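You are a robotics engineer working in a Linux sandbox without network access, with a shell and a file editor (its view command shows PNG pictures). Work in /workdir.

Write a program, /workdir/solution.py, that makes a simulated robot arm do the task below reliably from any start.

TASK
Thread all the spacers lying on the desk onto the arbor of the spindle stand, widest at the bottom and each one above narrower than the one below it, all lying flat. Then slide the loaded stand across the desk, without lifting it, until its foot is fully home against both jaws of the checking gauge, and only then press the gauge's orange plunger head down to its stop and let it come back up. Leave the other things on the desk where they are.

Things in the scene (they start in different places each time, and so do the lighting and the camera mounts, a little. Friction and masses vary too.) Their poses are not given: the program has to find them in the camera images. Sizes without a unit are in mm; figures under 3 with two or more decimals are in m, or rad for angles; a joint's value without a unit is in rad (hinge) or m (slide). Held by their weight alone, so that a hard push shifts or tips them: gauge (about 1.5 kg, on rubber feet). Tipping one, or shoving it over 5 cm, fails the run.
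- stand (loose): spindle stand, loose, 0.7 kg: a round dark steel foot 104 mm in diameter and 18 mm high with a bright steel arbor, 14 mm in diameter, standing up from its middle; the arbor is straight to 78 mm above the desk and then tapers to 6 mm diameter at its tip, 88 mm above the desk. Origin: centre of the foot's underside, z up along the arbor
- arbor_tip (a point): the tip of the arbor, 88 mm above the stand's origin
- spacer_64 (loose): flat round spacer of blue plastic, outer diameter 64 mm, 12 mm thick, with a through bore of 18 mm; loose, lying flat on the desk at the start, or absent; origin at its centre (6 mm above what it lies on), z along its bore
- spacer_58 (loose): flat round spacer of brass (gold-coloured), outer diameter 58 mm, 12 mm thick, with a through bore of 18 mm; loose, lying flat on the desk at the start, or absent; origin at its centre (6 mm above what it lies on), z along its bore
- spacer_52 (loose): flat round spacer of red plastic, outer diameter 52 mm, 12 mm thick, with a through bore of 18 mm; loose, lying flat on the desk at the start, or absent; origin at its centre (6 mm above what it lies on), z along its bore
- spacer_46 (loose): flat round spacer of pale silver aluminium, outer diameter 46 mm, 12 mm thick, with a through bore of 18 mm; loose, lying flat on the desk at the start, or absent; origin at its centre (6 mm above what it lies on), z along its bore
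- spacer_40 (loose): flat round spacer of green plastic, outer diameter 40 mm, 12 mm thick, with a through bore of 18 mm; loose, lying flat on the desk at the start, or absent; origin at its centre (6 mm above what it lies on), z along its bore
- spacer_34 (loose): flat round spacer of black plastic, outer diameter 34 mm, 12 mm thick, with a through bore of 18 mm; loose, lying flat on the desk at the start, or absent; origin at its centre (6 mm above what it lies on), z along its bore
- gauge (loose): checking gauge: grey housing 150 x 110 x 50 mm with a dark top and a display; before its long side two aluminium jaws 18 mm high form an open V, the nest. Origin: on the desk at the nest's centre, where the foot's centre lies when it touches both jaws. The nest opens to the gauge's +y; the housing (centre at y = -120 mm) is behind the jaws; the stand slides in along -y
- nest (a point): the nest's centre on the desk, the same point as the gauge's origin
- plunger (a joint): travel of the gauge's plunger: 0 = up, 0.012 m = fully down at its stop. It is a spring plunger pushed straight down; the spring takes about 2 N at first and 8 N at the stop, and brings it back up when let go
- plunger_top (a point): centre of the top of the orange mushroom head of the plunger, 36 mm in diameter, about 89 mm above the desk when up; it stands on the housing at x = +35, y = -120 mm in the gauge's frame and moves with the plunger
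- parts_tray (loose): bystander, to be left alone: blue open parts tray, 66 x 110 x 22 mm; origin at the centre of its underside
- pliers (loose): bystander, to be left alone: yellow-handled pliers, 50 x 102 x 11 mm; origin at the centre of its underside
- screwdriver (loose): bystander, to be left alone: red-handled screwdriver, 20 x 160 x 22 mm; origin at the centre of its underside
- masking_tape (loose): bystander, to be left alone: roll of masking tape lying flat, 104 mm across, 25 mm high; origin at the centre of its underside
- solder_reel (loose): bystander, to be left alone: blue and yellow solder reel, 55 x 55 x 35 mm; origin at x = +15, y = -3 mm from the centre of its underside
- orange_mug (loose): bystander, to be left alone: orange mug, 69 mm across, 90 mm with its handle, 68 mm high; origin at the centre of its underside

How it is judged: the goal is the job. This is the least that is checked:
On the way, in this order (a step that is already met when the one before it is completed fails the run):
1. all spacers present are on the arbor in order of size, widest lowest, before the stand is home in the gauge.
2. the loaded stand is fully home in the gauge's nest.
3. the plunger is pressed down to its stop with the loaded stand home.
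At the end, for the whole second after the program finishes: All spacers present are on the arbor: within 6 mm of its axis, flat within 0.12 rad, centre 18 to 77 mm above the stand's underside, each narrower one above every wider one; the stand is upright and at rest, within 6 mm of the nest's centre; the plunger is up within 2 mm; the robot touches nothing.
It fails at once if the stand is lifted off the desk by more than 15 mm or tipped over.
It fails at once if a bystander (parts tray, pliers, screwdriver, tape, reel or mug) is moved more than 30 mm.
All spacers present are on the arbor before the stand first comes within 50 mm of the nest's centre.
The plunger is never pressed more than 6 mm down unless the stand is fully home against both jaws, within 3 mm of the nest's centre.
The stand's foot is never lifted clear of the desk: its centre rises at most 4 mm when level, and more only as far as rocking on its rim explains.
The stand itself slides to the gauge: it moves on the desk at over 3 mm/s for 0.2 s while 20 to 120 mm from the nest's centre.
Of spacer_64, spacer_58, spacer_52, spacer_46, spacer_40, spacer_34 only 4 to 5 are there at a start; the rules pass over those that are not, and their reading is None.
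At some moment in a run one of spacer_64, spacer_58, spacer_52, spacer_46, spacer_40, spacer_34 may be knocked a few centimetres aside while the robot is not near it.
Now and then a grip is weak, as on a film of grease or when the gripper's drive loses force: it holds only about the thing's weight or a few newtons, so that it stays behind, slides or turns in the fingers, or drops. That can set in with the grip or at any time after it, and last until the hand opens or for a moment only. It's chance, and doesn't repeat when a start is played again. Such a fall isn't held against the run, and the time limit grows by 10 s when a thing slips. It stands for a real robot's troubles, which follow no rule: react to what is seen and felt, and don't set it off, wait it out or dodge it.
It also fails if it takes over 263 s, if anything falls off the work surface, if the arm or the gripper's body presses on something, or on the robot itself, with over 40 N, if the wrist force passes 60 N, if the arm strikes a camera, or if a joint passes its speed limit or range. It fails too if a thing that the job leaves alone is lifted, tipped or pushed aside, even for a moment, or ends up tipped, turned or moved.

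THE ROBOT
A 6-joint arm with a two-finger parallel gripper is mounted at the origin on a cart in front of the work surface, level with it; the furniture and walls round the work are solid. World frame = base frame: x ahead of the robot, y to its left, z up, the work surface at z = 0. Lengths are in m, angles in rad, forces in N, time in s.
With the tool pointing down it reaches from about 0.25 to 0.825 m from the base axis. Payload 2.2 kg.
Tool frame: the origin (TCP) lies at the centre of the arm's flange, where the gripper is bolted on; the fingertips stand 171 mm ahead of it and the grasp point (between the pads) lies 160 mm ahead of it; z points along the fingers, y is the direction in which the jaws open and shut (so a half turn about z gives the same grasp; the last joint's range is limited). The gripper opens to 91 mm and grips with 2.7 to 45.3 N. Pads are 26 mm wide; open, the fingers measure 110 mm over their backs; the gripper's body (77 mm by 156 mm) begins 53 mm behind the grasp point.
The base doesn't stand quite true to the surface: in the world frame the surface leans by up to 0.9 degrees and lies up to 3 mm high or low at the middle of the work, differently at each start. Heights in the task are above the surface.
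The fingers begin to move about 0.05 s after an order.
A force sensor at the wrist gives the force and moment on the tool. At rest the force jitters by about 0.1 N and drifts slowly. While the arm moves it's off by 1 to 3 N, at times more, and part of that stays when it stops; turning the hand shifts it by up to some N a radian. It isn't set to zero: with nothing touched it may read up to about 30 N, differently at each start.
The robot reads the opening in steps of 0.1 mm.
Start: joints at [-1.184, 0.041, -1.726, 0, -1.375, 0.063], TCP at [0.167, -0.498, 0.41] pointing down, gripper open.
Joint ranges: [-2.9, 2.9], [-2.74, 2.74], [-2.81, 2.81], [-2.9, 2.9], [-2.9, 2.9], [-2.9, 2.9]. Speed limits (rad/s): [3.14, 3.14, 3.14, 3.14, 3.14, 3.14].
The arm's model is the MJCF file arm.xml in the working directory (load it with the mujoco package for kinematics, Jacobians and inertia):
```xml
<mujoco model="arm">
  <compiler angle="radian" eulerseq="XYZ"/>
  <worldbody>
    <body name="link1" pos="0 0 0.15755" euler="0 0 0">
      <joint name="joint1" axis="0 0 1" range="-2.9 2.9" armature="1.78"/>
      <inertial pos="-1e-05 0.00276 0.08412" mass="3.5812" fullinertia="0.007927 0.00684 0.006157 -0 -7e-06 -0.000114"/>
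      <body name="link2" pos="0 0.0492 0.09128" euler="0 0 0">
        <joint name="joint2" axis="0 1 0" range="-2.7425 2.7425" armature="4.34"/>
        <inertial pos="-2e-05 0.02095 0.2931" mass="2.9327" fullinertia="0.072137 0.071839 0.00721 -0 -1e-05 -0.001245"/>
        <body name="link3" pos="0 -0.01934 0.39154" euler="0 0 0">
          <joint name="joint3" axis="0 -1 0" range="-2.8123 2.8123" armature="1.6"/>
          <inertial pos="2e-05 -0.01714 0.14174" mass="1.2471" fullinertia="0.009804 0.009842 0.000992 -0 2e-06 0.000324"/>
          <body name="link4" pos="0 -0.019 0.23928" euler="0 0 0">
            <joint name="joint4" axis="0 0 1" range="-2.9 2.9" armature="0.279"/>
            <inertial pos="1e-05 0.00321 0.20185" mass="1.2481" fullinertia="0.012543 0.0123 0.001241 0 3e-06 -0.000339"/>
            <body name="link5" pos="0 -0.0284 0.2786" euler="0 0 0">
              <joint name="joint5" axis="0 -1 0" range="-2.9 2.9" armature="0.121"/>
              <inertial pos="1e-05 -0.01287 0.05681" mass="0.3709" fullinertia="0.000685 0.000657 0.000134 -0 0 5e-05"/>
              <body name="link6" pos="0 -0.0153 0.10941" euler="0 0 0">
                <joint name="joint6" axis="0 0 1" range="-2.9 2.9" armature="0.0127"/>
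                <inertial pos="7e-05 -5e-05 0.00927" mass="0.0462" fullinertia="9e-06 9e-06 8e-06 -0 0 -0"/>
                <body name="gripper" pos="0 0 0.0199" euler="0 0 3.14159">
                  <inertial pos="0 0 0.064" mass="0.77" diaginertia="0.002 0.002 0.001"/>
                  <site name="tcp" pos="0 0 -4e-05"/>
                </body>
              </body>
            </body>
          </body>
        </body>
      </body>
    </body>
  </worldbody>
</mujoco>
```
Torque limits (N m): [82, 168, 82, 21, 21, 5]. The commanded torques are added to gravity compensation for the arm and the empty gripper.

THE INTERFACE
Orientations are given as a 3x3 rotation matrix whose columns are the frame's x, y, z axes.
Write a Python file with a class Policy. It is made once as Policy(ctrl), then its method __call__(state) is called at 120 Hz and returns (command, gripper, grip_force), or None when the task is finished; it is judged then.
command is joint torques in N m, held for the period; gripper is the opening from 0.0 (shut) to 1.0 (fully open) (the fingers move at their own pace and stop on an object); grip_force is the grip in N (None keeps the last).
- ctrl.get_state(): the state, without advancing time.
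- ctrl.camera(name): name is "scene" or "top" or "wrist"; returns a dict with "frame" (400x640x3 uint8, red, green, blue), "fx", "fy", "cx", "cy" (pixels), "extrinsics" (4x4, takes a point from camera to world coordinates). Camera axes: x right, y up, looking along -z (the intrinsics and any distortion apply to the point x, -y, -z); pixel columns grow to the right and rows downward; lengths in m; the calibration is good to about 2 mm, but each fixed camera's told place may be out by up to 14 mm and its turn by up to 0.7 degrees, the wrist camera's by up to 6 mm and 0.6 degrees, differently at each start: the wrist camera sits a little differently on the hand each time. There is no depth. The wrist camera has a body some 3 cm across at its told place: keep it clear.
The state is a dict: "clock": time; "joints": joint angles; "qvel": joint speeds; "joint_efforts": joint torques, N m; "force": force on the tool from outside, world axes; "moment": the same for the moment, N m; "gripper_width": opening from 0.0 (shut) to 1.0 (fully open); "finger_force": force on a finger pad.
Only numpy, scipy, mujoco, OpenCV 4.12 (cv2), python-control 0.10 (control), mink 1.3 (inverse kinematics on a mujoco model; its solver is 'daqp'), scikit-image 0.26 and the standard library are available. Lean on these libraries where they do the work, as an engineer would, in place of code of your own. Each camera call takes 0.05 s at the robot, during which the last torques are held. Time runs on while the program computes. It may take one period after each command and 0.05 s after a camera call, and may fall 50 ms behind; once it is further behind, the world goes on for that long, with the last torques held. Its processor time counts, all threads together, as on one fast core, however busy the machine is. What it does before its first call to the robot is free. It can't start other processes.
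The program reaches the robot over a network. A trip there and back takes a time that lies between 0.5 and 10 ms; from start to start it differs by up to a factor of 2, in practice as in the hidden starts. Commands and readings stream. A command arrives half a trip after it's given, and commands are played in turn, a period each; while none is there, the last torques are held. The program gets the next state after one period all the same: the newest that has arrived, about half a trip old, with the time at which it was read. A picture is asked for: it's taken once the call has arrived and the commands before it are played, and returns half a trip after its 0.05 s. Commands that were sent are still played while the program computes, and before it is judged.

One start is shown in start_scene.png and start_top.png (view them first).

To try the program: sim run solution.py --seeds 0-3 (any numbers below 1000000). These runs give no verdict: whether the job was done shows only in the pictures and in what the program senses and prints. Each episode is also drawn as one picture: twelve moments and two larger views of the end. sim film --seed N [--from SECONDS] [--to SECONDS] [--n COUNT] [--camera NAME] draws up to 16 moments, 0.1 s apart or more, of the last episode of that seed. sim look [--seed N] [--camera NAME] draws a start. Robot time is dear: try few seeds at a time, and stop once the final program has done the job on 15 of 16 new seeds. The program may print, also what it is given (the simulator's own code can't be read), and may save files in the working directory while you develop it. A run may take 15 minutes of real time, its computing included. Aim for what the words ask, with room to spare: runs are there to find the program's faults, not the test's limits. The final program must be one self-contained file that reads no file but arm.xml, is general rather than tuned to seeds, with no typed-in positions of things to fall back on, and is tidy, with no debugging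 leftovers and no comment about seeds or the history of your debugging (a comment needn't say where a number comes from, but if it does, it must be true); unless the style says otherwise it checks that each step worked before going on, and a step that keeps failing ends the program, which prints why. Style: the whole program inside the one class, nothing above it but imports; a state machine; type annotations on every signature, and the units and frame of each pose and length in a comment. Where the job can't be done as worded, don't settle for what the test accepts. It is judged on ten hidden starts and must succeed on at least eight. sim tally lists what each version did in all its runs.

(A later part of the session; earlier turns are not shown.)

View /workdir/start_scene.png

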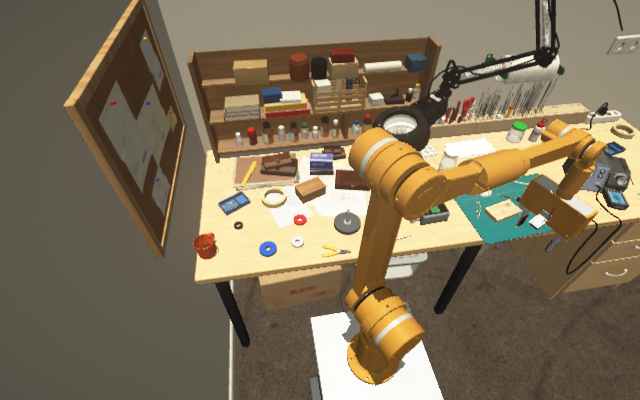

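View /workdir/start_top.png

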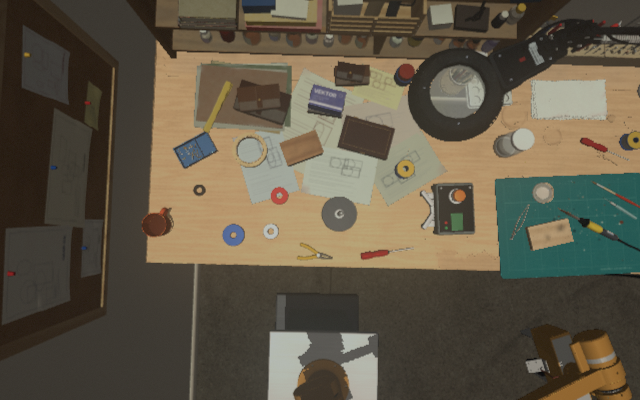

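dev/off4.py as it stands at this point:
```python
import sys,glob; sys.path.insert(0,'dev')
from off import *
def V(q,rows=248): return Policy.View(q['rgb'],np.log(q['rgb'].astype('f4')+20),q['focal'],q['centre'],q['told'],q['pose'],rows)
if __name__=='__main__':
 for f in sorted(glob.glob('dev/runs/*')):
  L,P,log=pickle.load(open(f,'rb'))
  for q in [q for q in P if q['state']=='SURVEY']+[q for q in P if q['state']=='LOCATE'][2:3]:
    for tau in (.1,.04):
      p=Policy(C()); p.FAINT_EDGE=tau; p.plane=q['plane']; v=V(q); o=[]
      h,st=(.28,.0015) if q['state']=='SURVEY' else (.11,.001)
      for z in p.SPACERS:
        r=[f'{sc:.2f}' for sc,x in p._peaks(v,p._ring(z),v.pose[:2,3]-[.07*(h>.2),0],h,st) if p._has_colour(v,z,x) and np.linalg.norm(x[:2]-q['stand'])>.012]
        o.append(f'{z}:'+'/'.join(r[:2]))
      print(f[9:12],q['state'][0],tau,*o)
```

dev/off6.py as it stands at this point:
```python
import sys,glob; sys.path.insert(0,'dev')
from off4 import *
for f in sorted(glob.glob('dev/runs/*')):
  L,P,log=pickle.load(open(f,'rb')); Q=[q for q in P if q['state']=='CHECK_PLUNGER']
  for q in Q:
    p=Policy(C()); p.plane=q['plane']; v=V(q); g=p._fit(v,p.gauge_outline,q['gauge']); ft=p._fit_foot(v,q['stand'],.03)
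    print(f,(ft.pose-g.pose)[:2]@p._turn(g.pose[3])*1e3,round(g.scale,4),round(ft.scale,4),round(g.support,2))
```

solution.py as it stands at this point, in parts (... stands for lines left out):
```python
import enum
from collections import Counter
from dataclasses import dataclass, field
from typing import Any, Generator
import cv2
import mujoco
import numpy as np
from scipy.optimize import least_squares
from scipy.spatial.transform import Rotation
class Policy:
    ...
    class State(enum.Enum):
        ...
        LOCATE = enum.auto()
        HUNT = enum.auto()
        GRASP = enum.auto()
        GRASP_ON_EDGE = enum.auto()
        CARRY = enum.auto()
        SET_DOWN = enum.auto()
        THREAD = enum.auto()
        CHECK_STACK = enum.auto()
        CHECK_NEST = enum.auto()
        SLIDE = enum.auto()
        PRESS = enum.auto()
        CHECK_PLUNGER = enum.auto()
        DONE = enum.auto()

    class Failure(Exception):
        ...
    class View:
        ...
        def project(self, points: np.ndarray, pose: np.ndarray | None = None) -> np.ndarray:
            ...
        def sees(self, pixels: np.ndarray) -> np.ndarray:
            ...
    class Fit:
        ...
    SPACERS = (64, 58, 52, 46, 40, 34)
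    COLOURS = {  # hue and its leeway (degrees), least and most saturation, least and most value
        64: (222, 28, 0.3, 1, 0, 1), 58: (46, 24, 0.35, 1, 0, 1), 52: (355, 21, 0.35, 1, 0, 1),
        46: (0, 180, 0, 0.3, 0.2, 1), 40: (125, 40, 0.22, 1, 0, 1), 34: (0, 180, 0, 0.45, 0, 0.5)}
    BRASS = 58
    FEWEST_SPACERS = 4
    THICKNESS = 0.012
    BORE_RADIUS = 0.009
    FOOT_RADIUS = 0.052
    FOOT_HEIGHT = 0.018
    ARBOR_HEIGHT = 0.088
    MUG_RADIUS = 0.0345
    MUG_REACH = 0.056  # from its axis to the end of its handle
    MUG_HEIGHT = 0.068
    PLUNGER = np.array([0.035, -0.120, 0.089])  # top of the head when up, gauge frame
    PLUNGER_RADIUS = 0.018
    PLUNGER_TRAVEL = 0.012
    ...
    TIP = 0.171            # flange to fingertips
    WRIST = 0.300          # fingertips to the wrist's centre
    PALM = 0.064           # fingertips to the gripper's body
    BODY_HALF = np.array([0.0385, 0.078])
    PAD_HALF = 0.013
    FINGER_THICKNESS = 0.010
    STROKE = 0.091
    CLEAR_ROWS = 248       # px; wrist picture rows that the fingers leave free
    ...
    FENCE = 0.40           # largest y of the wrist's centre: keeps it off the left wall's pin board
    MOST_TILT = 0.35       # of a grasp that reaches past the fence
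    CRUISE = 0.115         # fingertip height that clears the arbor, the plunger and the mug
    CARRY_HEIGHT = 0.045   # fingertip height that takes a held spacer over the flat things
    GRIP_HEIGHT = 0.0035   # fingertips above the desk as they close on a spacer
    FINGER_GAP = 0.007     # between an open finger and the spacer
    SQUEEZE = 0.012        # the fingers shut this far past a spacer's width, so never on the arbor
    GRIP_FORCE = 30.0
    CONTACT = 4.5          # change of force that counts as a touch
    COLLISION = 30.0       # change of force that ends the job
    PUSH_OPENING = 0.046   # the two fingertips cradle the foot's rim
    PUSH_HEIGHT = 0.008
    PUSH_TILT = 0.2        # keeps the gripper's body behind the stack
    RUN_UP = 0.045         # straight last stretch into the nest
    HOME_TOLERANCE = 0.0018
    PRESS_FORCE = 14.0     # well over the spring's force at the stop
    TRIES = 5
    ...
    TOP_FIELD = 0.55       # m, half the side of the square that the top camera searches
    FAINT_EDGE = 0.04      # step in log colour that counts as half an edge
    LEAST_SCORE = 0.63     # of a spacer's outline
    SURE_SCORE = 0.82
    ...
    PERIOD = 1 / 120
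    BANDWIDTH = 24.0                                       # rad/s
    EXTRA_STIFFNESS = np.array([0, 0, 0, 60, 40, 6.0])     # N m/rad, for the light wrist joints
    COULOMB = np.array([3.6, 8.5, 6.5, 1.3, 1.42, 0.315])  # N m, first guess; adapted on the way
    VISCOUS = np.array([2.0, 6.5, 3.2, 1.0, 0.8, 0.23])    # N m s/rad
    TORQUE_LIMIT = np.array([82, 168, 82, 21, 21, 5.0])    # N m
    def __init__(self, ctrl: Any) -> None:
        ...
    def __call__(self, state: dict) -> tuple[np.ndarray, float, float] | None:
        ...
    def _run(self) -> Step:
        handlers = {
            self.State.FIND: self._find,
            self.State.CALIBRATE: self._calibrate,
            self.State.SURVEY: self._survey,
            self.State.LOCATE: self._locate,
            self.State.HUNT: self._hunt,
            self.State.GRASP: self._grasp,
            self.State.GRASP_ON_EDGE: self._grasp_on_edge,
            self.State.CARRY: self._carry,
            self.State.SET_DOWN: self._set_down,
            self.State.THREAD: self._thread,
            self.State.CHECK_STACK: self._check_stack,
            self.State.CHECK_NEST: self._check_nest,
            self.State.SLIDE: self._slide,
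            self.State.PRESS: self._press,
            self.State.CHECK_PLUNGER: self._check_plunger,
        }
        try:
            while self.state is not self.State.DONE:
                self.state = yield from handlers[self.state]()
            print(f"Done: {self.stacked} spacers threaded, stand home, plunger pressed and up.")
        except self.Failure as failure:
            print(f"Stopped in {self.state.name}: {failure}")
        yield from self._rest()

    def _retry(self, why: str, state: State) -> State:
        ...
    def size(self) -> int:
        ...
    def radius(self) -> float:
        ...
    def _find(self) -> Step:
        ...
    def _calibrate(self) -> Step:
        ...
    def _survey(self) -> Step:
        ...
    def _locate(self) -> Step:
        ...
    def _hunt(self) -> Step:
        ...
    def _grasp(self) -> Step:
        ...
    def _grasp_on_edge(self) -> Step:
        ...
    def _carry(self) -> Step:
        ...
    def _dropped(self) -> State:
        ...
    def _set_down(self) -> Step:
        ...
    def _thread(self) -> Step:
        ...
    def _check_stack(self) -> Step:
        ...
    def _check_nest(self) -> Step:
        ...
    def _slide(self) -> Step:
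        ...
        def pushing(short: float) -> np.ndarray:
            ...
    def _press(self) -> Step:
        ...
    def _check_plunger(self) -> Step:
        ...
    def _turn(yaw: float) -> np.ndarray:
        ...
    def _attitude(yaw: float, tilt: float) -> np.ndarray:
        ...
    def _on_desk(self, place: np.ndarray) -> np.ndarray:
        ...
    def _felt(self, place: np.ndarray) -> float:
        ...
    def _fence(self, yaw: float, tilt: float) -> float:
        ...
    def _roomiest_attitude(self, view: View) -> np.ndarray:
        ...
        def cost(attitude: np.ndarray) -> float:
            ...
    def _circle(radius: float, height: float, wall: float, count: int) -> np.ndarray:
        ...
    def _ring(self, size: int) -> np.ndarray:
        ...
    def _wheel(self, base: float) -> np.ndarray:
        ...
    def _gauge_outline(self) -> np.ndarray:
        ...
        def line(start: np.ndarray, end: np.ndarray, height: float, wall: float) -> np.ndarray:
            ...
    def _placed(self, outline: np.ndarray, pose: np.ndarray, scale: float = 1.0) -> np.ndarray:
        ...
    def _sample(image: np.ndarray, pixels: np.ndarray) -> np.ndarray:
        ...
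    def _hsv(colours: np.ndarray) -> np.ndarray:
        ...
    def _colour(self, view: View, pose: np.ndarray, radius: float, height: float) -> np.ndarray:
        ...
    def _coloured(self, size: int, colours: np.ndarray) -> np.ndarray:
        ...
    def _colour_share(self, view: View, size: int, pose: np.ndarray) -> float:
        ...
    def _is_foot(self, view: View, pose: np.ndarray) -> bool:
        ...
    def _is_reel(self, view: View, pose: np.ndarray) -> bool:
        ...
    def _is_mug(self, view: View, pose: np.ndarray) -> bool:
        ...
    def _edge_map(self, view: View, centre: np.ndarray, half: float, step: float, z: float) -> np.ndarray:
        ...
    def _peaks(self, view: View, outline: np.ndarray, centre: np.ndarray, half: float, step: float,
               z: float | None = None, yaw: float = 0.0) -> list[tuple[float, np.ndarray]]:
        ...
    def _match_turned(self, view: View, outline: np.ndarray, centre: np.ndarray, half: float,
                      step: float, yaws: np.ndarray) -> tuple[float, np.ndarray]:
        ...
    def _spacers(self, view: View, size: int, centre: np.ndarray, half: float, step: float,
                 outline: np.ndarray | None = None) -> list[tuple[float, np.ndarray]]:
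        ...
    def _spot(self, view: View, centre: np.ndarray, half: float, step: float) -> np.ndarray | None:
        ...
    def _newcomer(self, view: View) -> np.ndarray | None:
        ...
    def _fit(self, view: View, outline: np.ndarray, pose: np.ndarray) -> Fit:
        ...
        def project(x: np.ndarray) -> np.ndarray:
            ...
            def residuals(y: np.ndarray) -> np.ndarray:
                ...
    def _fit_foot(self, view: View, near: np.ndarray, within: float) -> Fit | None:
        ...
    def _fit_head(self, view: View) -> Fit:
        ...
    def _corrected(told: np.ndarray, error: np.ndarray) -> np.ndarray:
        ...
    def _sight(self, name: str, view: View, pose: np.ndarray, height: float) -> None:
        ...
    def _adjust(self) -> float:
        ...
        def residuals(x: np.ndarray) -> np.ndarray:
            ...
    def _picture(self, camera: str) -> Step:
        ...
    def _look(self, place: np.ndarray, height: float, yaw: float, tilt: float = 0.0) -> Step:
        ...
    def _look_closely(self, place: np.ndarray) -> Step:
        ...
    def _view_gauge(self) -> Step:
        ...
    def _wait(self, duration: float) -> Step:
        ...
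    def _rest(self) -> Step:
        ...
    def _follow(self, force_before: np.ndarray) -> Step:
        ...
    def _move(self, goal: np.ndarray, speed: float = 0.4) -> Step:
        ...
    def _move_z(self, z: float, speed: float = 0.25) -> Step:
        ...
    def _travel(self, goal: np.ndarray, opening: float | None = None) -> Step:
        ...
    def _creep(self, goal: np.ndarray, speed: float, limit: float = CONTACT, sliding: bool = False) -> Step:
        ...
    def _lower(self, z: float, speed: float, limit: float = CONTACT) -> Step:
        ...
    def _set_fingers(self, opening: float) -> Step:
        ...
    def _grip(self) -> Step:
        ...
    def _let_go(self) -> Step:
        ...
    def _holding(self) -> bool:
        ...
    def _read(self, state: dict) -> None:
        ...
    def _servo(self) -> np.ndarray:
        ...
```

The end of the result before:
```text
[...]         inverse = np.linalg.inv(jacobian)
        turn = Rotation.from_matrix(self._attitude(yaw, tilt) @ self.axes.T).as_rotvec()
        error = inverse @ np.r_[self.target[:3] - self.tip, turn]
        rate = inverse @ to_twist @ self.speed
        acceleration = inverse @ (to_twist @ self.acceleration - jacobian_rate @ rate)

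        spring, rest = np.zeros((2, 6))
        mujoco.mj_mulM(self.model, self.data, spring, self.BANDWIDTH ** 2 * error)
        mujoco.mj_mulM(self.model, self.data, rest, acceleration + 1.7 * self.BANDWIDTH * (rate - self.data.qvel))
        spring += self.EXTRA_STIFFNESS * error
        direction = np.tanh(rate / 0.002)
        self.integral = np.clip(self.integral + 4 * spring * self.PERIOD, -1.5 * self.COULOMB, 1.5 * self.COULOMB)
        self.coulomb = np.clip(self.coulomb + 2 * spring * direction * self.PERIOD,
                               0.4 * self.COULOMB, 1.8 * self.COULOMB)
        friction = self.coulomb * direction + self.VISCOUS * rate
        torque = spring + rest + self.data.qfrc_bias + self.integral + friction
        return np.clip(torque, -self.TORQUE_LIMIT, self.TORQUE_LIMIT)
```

```bash
cd /workdir; cat > dev/off8.py <<'E'
import sys,glob,re; sys.path.insert(0,'dev')
from off4 import *
D={z:[] for z in Policy.SPACERS}
for f in sorted(glob.glob('dev/runs/*')):
  L,P,log=pickle.load(open(f,'rb'))
  for q in P:
    if q['state'] not in('SURVEY','LOCATE','CHECK_STACK'): continue
    p=Policy(C()); p.plane=q['plane']; v=V(q)
    if q['state']=='CHECK_STACK': continue
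    for z in p.SPACERS:
      for sc,x in p._peaks(v,p._ring(z),v.pose[:2,3]-[.05,0],.2,.0015)[:1]:
        if sc>.82 and x[1]>0.03 and np.linalg.norm(x[:2]-q['stand'])>.03:
          h=p._hsv(p._colour(v,x,(z/2000+.009)/2,.012)); h[0]=(h[0]-p.COLOURS[z][0]+180)%360-180; D[z].append(np.r_[h,p._colour_share(v,z,x)])
for z in D: a=np.array(D[z]); print(z,len(a),Policy.COLOURS[z],a.min(0),a.max(0))
E
OMP_NUM_THREADS=1 python dev/off8.py; sed -n 232,560p solution.py
```

```text
64 28 (222, 28, 0.3, 1, 0, 1) [-10.586   0.667   0.345   1.   ] [5.222 0.924 0.98  1.   ]
58 47 (46, 24, 0.35, 1, 0, 1) [-11.779   0.603   0.345   0.   ] [177.721   0.922   0.906   1.   ]
52 32 (355, 21, 0.35, 1, 0, 1) [6.322 0.771 0.384 1.   ] [12.15   0.976  0.957  1.   ]
46 39 (0, 180, 0, 0.3, 0.2, 1) [-147.692    0.013    0.318    0.   ] [117.407   0.925   0.957   1.   ]
40 70 (125, 40, 0.22, 1, 0, 1) [-125.       0.027    0.035    0.   ] [175.002   0.877   0.973   1.   ]
34 78 (0, 180, 0, 0.45, 0, 0.5) [-120.       0.026    0.033    0.   ] [141.132   0.851   0.976   1.   ]
        if self.setbacks[why] >= self.TRIES:
            raise self.Failure(f"{why} ({self.TRIES} times)")
        print(f"{self.clock:.1f} s: {why}; trying again")
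        return state

    @property
    def size(self) -> int:
        """Diameter (mm) of the spacer whose turn it is."""
        return max(self.loose)

    @property
    def radius(self) -> float:
        """Radius (m) of the spacer whose turn it is."""
        return self.size / 2000

    def _find(self) -> Step:
        """Rough places of everything, from the top camera."""
        view = self.first_view = yield from self._picture("top")
        centre, half = view.pose[:2, 3], self.TOP_FIELD
        stands = [pose for score, pose in self._peaks(view, self.foot_outline, centre, half, 0.003)
                  if score > 0.65 and self._is_foot(view, pose)]
        score, self.gauge = self._match_turned(view, self.gauge_outline, centre, half, 0.004,
                                               np.radians(np.arange(-180, 180, 6)))
        if not stands or score < 0.5:
            return self._retry("the top camera does not show the stand and the gauge", self.State.FIND)
        self.stand = stands[0][:2]
        rim = self._circle(self.MUG_RADIUS, self.MUG_HEIGHT, 0, 64)
        mugs = [pose for score, pose in self._peaks(view, rim, centre, half, 0.003)
                if score > 0.55 and self._is_mug(view, pose)]
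        self.mug = mugs[0][:2] if mugs else None

        found = {size: self._spacers(view, size, centre, half, 0.002) for size in self.SPACERS}
        # From this far the solder reel passes for the brass spacer, so that counts only near others.
        brass = found.pop(self.BRASS)
        others = [pose[:2] for peaks in found.values() for _, pose in peaks[:1]]
        if not others:
            return self._retry("the top camera shows no spacers", self.State.FIND)
        self.hints = others + [pose[:2] for _, pose in brass
                               if np.linalg.norm(pose[:2] - np.median(others, axis=0)) < 0.3]
        self.loose = {size: pose[:2] for size, peaks in found.items() for score, pose in peaks[:1]
                      if score > self.SURE_SCORE}
        view = yield from self._picture("wrist")
        self.mount = self.axes.T @ (view.told[:3, 3] - self.tip) + [0, 0, self.TIP]
        return self.State.CALIBRATE

    def _calibrate(self) -> Step:
        """Finds the wrist camera's true mount by viewing the stand's foot from several sides."""
        rough = self.stand.copy()
        self.sightings.clear()
        # Yaw, tilt (rad); the camera's height and its place ahead of and beside the stand (m).
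        for yaw, tilt, height, ahead, beside in ((-1.3, 0, 0.36, 0.04, 0), (-1.3, 0, 0.27, 0.025, -0.06),
                                                 (0, 0, 0.38, 0.04, 0.10), (1.3, 0, 0.27, 0.025, 0),
                                                 (0, 0.35, 0.30, 0, 0), (0, 0, 0.27, 0.025, 0)):
            spot = self.stand + self._turn(yaw) @ [ahead, beside]
            view = yield from self._look(spot, height, yaw, tilt)
            fit = self._fit_foot(view, self.stand, 0.05)
            if fit is not None:
                self.stand = fit.pose[:2]
                self._sight("stand", view, fit.pose, self.FOOT_HEIGHT)
        if len(self.sightings) < 5 or self._adjust() > 1.0:
            return self._retry("the wrist camera's calibration does not add up", self.State.CALIBRATE)
        self.stand = self.landmarks["stand"]
        self.top_error = self.stand - rough
        self.gauge[:2] += self.top_error
        self.hints = [hint + self.top_error for hint in self.hints]
        self.loose = {size: place + self.top_error for size, place in self.loose.items()}
        if self.mug is not None:
            self.mug = self.mug + self.top_error
        return self.State.SURVEY

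    def _survey(self) -> Step:
        """Settles which spacers are there, with three wrist pictures of each group of hints."""
        hints = np.array(self.hints)
        while len(hints):
            middle = hints[np.argmin(np.linalg.norm(hints - np.median(hints, axis=0), axis=1))]
            near = np.linalg.norm(hints - middle, axis=1) < 0.3
            centre = (hints[near].min(0) + hints[near].max(0)) / 2
            hints = hints[~near]
            for offset in ([0.12, -0.09], [0.05, 0], [0.10, 0.07]):  # m, of the camera
                view = yield from self._look(centre + offset, 0.44, 0)
                for size in self.SPACERS:
                    for _, pose in self._spacers(view, size, centre, 0.28, 0.0015)[:1]:
                        fit = self._fit(view, self._ring(size), pose)
                        self.loose[size] = fit.pose[:2]
                        self._sight(f"spacer {size}", view, fit.pose, self.THICKNESS)
        if len(self.loose) < self.FEWEST_SPACERS:
            return self._retry("too few spacers are to be seen", self.State.SURVEY)
        self._adjust()
        self.clearing = dict(self.loose)
        return self.State.LOCATE

    def _locate(self) -> Step:
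        """Measures the widest loose spacer from straight above, and chooses how to take it."""
        view = yield from self._look_closely(self.loose[self.size])
        pose = self._spot(view, self.loose[self.size], 0.08, 0.001)
        if pose is None:
            return self._retry(f"spacer {self.size} is not where it was expected", self.State.HUNT)
        moved = np.linalg.norm(pose[:2] - self.loose[self.size])
        self.loose[self.size] = pose[:2]
        if moved > 0.012:
            return self._retry(f"spacer {self.size} has moved", self.State.LOCATE)
        fit = self._fit(view, self._ring(self.size), self._on_desk(pose[:2]))
        on_foot = np.linalg.norm(pose[:2] - self.stand) < self.FOOT_RADIUS + self.radius - 0.003
        self.leaning = on_foot or fit.support < 0.6 or bool(self.blocked_yaws and fit.scale > 1.02)
        if not self.leaning:
            self.loose[self.size] = fit.pose[:2]
        for size in set(self.loose) - {self.size}:  # a neighbour may have been knocked up against it
            for _, other in self._spacers(view, size, pose[:2], 0.12, 0.001)[:1]:
                self.loose[size] = other[:2]
        self.attitude = self._roomiest_attitude(view)
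        return self.State.GRASP

    def _hunt(self) -> Step:
        """Looks for a lost spacer from higher up, then by what has changed in the top camera's picture."""
        view = yield from self._look(self.loose[self.size] + [0.06, 0], 0.44, 0)
        pose = self._spot(view, self.loose[self.size], 0.2, 0.0015)
        if pose is None:
            over_stand = np.r_[self.stand, self.parking[2], 0, 0]
            for goal in (over_stand, self.parking):
                yield from self._travel(goal)
            place = self._newcomer((yield from self._picture("top")))
            yield from self._travel(over_stand)
            if place is None:
                return self._retry(f"spacer {self.size} is not to be seen", self.State.CHECK_STACK)
            self.loose[self.size] = place
            view = yield from self._look_closely(place)
            pose = self._spot(view, place, 0.08, 0.001)
        if pose is None:
            return self.State.GRASP_ON_EDGE
        self.loose[self.size] = pose[:2]
        return self.State.LOCATE

    def _grasp(self) -> Step:
        """Feels for the desk with a finger each side of the spacer, backs off a little, and grips."""
        place, (yaw, tilt) = self.loose[self.size], self.attitude
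        corner = self.PAD_HALF * abs(np.sin(tilt))  # m, of the tilted pads, below the fingertips
        level = self._felt(place) + corner          # m, of the fingertips when the pads meet the desk
        doubt = 0.005 if self.touches else 0.010    # m, in that level
        self.opening = 2 * (self.radius + self.FINGER_GAP)
        yield from self._travel(np.r_[place, level + (0.08 if self.leaning else 0.033), yaw, tilt])
        touched = yield from self._lower(level + 0.7 * doubt, 0.022)
        if not touched:
            touched = yield from self._lower(level - 0.008, 0.008)
        if not touched or (self.tip[2] > level + doubt and not self.leaning):
            self.blocked_yaws.append(yaw)
            return self._retry(f"the fingers did not meet the desk at spacer {self.size}", self.State.LOCATE)
        touch = self.tip - [0, 0, corner]
        yield from self._move_z(self.tip[2] + (0.0015 if self.leaning else max(0.0015, self.GRIP_HEIGHT - corner)))
        if not (yield from self._grip()):
            self.blocked_yaws.append(yaw)
            return self._retry(f"the grip missed spacer {self.size}", self.State.LOCATE)
        if self.leaning:
            return self.State.SET_DOWN
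        self.touches.append(touch)
        pads = self._turn(yaw)[:, 0]  # along the pads; across them the fingers centre it
        self.held = np.r_[pads * ((place - self.tip[:2]) @ pads), touch[2] - self.tip[2]]
        return self.State.CARRY

    def _grasp_on_edge(self) -> Step:
        """Takes a spacer that stands like a wheel by its rim, and leans it so that it will fall flat."""
        place = self.loose[self.size]
        view = yield from self._look_closely(place)
        off_axis = np.linalg.norm(place - self.stand)
        base = 0.0 if off_axis > self.FOOT_RADIUS else self.FOOT_HEIGHT  # m, height of what it stands on
        if off_axis < self.radius + 0.006:
            base += self.stacked * self.THICKNESS
        score, pose = self._match_turned(view, self._wheel(base), place, self.radius + 0.02, 0.001,
                                         np.radians(np.arange(-90, 90, 6)))
        tread = self._colour(view, pose, 0.003, base + 2 * self.radius)
        if score < 0.45 or not self._coloured(self.size, tread):
            return self._retry(f"spacer {self.size} cannot be made out", self.State.CHECK_STACK)
        hub = self._felt(place) + base + self.radius  # m
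        self.opening = 2 * (self.radius + self.FINGER_GAP)
        yield from self._travel(np.r_[pose[:2], hub + self.radius + 0.01, pose[3], 0])
        yield from self._lower(hub - 0.008, 0.022)
        if not (yield from self._grip()):
            return self._retry(f"the grip missed spacer {self.size}", self.State.LOCATE)
        yield from self._move_z(self._felt(place) + self.CRUISE + self.radius)
        yield from self._move(np.r_[self.clearing[self.size], self.target[2], 0, -0.55], 0.2)
        return self.State.SET_DOWN

    def _carry(self) -> Step:
        """Takes the spacer to the stand's side, and sees there that it still sits as it was taken."""
        away = self.target[:2] - self.stand
        beside = self.stand + away * min(1, (self.FOOT_RADIUS + self.radius + 0.02) / np.linalg.norm(away))
        height = self._felt(beside) + self.CARRY_HEIGHT
        for goal in (np.r_[self.target[:2], height], np.r_[beside, height]):
            yield from self._move(np.r_[goal, self.target[3:]], 0.2)
            if not self._holding():
                return self._dropped()
        view = yield from self._picture("wrist")
        view.rows = view.rgb.shape[0]
        self._adjust()
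        expected, ring = self.tip + self.held - [0, 0, self.feel], self._ring(self.size)
        fit = self._fit(view, ring, self._peaks(view, ring, expected[:2], 0.05, 0.0005, expected[2])[0][1])
        yield
        if not self._holding():
            return self._dropped()
        if fit.support < 0.45 or np.linalg.norm(fit.pose[:2] - expected[:2]) > 0.003:
            return self._retry(f"spacer {self.size} has shifted in the fingers", self.State.SET_DOWN)
        return self.State.THREAD

    def _dropped(self) -> State:
        """Goes back for a spacer that is no longer in the fingers."""
        self.loose[self.size] = self.last_held
        return self._retry(f"spacer {self.size} slipped from the fingers", self.State.LOCATE)

    def _set_down(self) -> Step:
        """Lays a badly held spacer on a clear part of the desk, to take it afresh."""
        place = self.clearing[self.size]
        desk = self._felt(place)
        if np.linalg.norm(self.target[:2] - place) > 0.01:
            over_stand = np.linalg.norm(self.target[:2] - self.stand) < self.FOOT_RADIUS + self.radius
            yield from self._move_z(desk + (self.CRUISE if over_stand else self.CARRY_HEIGHT + 0.01))
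            yield from self._move(np.r_[place, self.target[2:]], 0.2)
        if not self._holding():
            return self._dropped()
        yield from self._move_z(desk + self.CARRY_HEIGHT)
        yield from self._lower(desk + 0.002, 0.02)
        yield from self._let_go()
        self.loose[self.size] = self.tip[:2].copy()
        self.blocked_yaws.clear()
        return self._retry(f"spacer {self.size} had to be laid down", self.State.LOCATE)

    def _thread(self) -> Step:
        """Lowers the spacer over the arbor to just above the stack, and lets go."""
        desk = self._felt(self.stand)
        arbor = self.stand - self.plane[1:] * self.ARBOR_HEIGHT / 2  # xy (m), halfway up
        # Heights (m) of the fingertips: as the spacer meets the arbor's tip, and as they let go.
        meeting = desk + self.ARBOR_HEIGHT - self.held[2]
        stack = self.FOOT_HEIGHT + self.stacked * self.THICKNESS
        release = desk + max(stack - self.held[2] + 0.002, self.ARBOR_HEIGHT - self.PALM + 0.004)
        yield from self._move_z(meeting + 0.012)
        if not self._holding():
            return self._dropped()
        yield from self._move(np.r_[arbor - self.held[:2], self.target[2:]], 0.2)
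        if not self._holding():
            return self.State.CHECK_STACK
        if (yield from self._lower(meeting - 0.014, 0.02, 6.0)):
            yield from self._move_z(self.tip[2] + 0.002)
            wedged = yield from self._creep(np.r_[self.target[:2], meeting + 0.012, self.target[3:]], 0.012)
            if not wedged:  # else it would lift the stand, and is better let go
                return self._retry(f"spacer {self.size} caught on the arbor's tip", self.State.SET_DOWN)
        elif self._holding():
            yield from self._lower(release, 0.035, 6.0)
        yield from self._let_go()
        return self.State.CHECK_STACK

    def _check_stack(self) -> Step:
        """Sees from above that the spacer now tops the stack, and where the stand is."""
        yaw = self.target[3]
        view = yield from self._look(self.stand + self._turn(yaw) @ [0.018, 0], 0.28, yaw)
        foot = self._fit_foot(view, self.stand, 0.04)
        if foot is not None:
            self.stand = foot.pose[:2]
        seat = self._on_desk(self.stand) + [0, 0, self.FOOT_HEIGHT + self.stacked * self.THICKNESS, 0]
        rim = self._circle(self.radius, self.THICKNESS, self.THICKNESS, 64)
        fit = self._fit(view, rim, seat)
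        if (fit.support < 0.5 or np.linalg.norm(fit.pose[:2] - self.stand) > 0.004
                or self._colour_share(view, self.size, fit.pose) < 0.8):
            self.loose[self.size] = self.last_held
            return self._retry(f"spacer {self.size} is not on the arbor", self.State.LOCATE)
        if foot is None:
            return self._retry("the stand's foot cannot be made out", self.State.CHECK_STACK)
        del self.loose[self.size]
        self.stacked += 1
        self.blocked_yaws.clear()
        return self.State.LOCATE if self.loose else self.State.CHECK_NEST

    def _check_nest(self) -> Step:
        """Measures the gauge, and the stand if it is near; goes on to the plunger once it is home."""
        view = yield from self._view_gauge()
        _, rough = self._match_turned(view, self.gauge_outline, self.gauge[:2], 0.22, 0.002,
                                      self.gauge[3] + np.radians(np.arange(-8, 9, 2)))
        fit = self._fit(view, self.gauge_outline, rough)
        if fit.support < 0.45:
            return self._retry("the gauge cannot be made out", self.State.CHECK_NEST)
        self.gauge = fit.pose
        if np.linalg.norm(self.stand - self.gauge[:2]) < 2 * self.RUN_UP:
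            foot = self._fit_foot(view, self.stand, 0.05)
            if foot is None:
                return self._retry("the stand's foot cannot be made out", self.State.CHECK_NEST)
            self.stand = foot.pose[:2]
        if not self.seated or np.linalg.norm(self.stand - self.gauge[:2]) > self.HOME_TOLERANCE:
            self.setbacks["pushes"] += 1
            if self.setbacks["pushes"] > self.TRIES + 1:
                raise self.Failure("the stand does not go home in the nest")
            return self.State.SLIDE
        self.head_before = self._fit_head(view).pose[:2]
        return self.State.PRESS

    def _slide(self) -> Step:
        """Pushes the foot with both fingertips: to the nest's mouth, or from there home."""
        mouth = self._turn(self.gauge[3]) @ [0, 1]
        across, out = (self.stand - self.gauge[:2]) @ self._turn(self.gauge[3])  # m, gauge frame
        homing = out < 2 * self.RUN_UP and abs(across) < 0.004 + 0.3 * out
        goal = self.gauge[:2] + (0 if homing else self.RUN_UP) * mouth
        way = -mouth if homing and out < 0.01 else (goal - self.stand) / np.linalg.norm(goal - self.stand)
        attitude = np.array([np.arctan2(way[1], way[0]), self.PUSH_TILT])
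        behind = (np.sqrt(self.FOOT_RADIUS ** 2 - (self.PUSH_OPENING / 2) ** 2)
                  + self.PAD_HALF * np.cos(self.PUSH_TILT))  # m, fingertips from the foot's centre

        def pushing(short: float) -> np.ndarray:
            """Hand pose that has the foot so far (m) short of the goal."""
            place = goal - (behind + short) * way
            return np.r_[place, self._felt(place) + self.PUSH_HEIGHT, attitude]

        distance = (goal - self.stand) @ way
        self.seated = False
        start = pushing(distance + 0.01)
        self.opening = self.PUSH_OPENING
        yield from self._travel(start + [0, 0, 0.025, 0, 0])
        if (yield from self._lower(start[2], 0.02)):
            return self._retry("the fingers came down on something behind the stand", self.State.CHECK_NEST)
        yield from self._move(pushing(max(distance - 0.002, 0.004)), 0.02)
        if homing:
            yield from self._move(pushing(0.004), 0.04)
            self.seated = yield from self._creep(pushing(-0.005), 0.004, sliding=distance > 0.008)
        else:
            yield from self._move(pushing(0), 0.07)
        self.stand = self.tip[:2] + behind * way
        for back, speed in ((0.003, 0.006), (0.009, 0.05)):  # eases off first, so that nothing springs back
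            yield from self._move(self.target - np.r_[back * way, 0, 0, 0], speed)
        return self.State.CHECK_NEST

    def _press(self) -> Step:
        """Presses the plunger with shut fingers until the force shows its stop, and lets it up."""
        place = self.gauge[:2] + self._turn(self.gauge[3]) @ self.PLUNGER[:2]
        top = self._felt(place) + self.PLUNGER[2]
```

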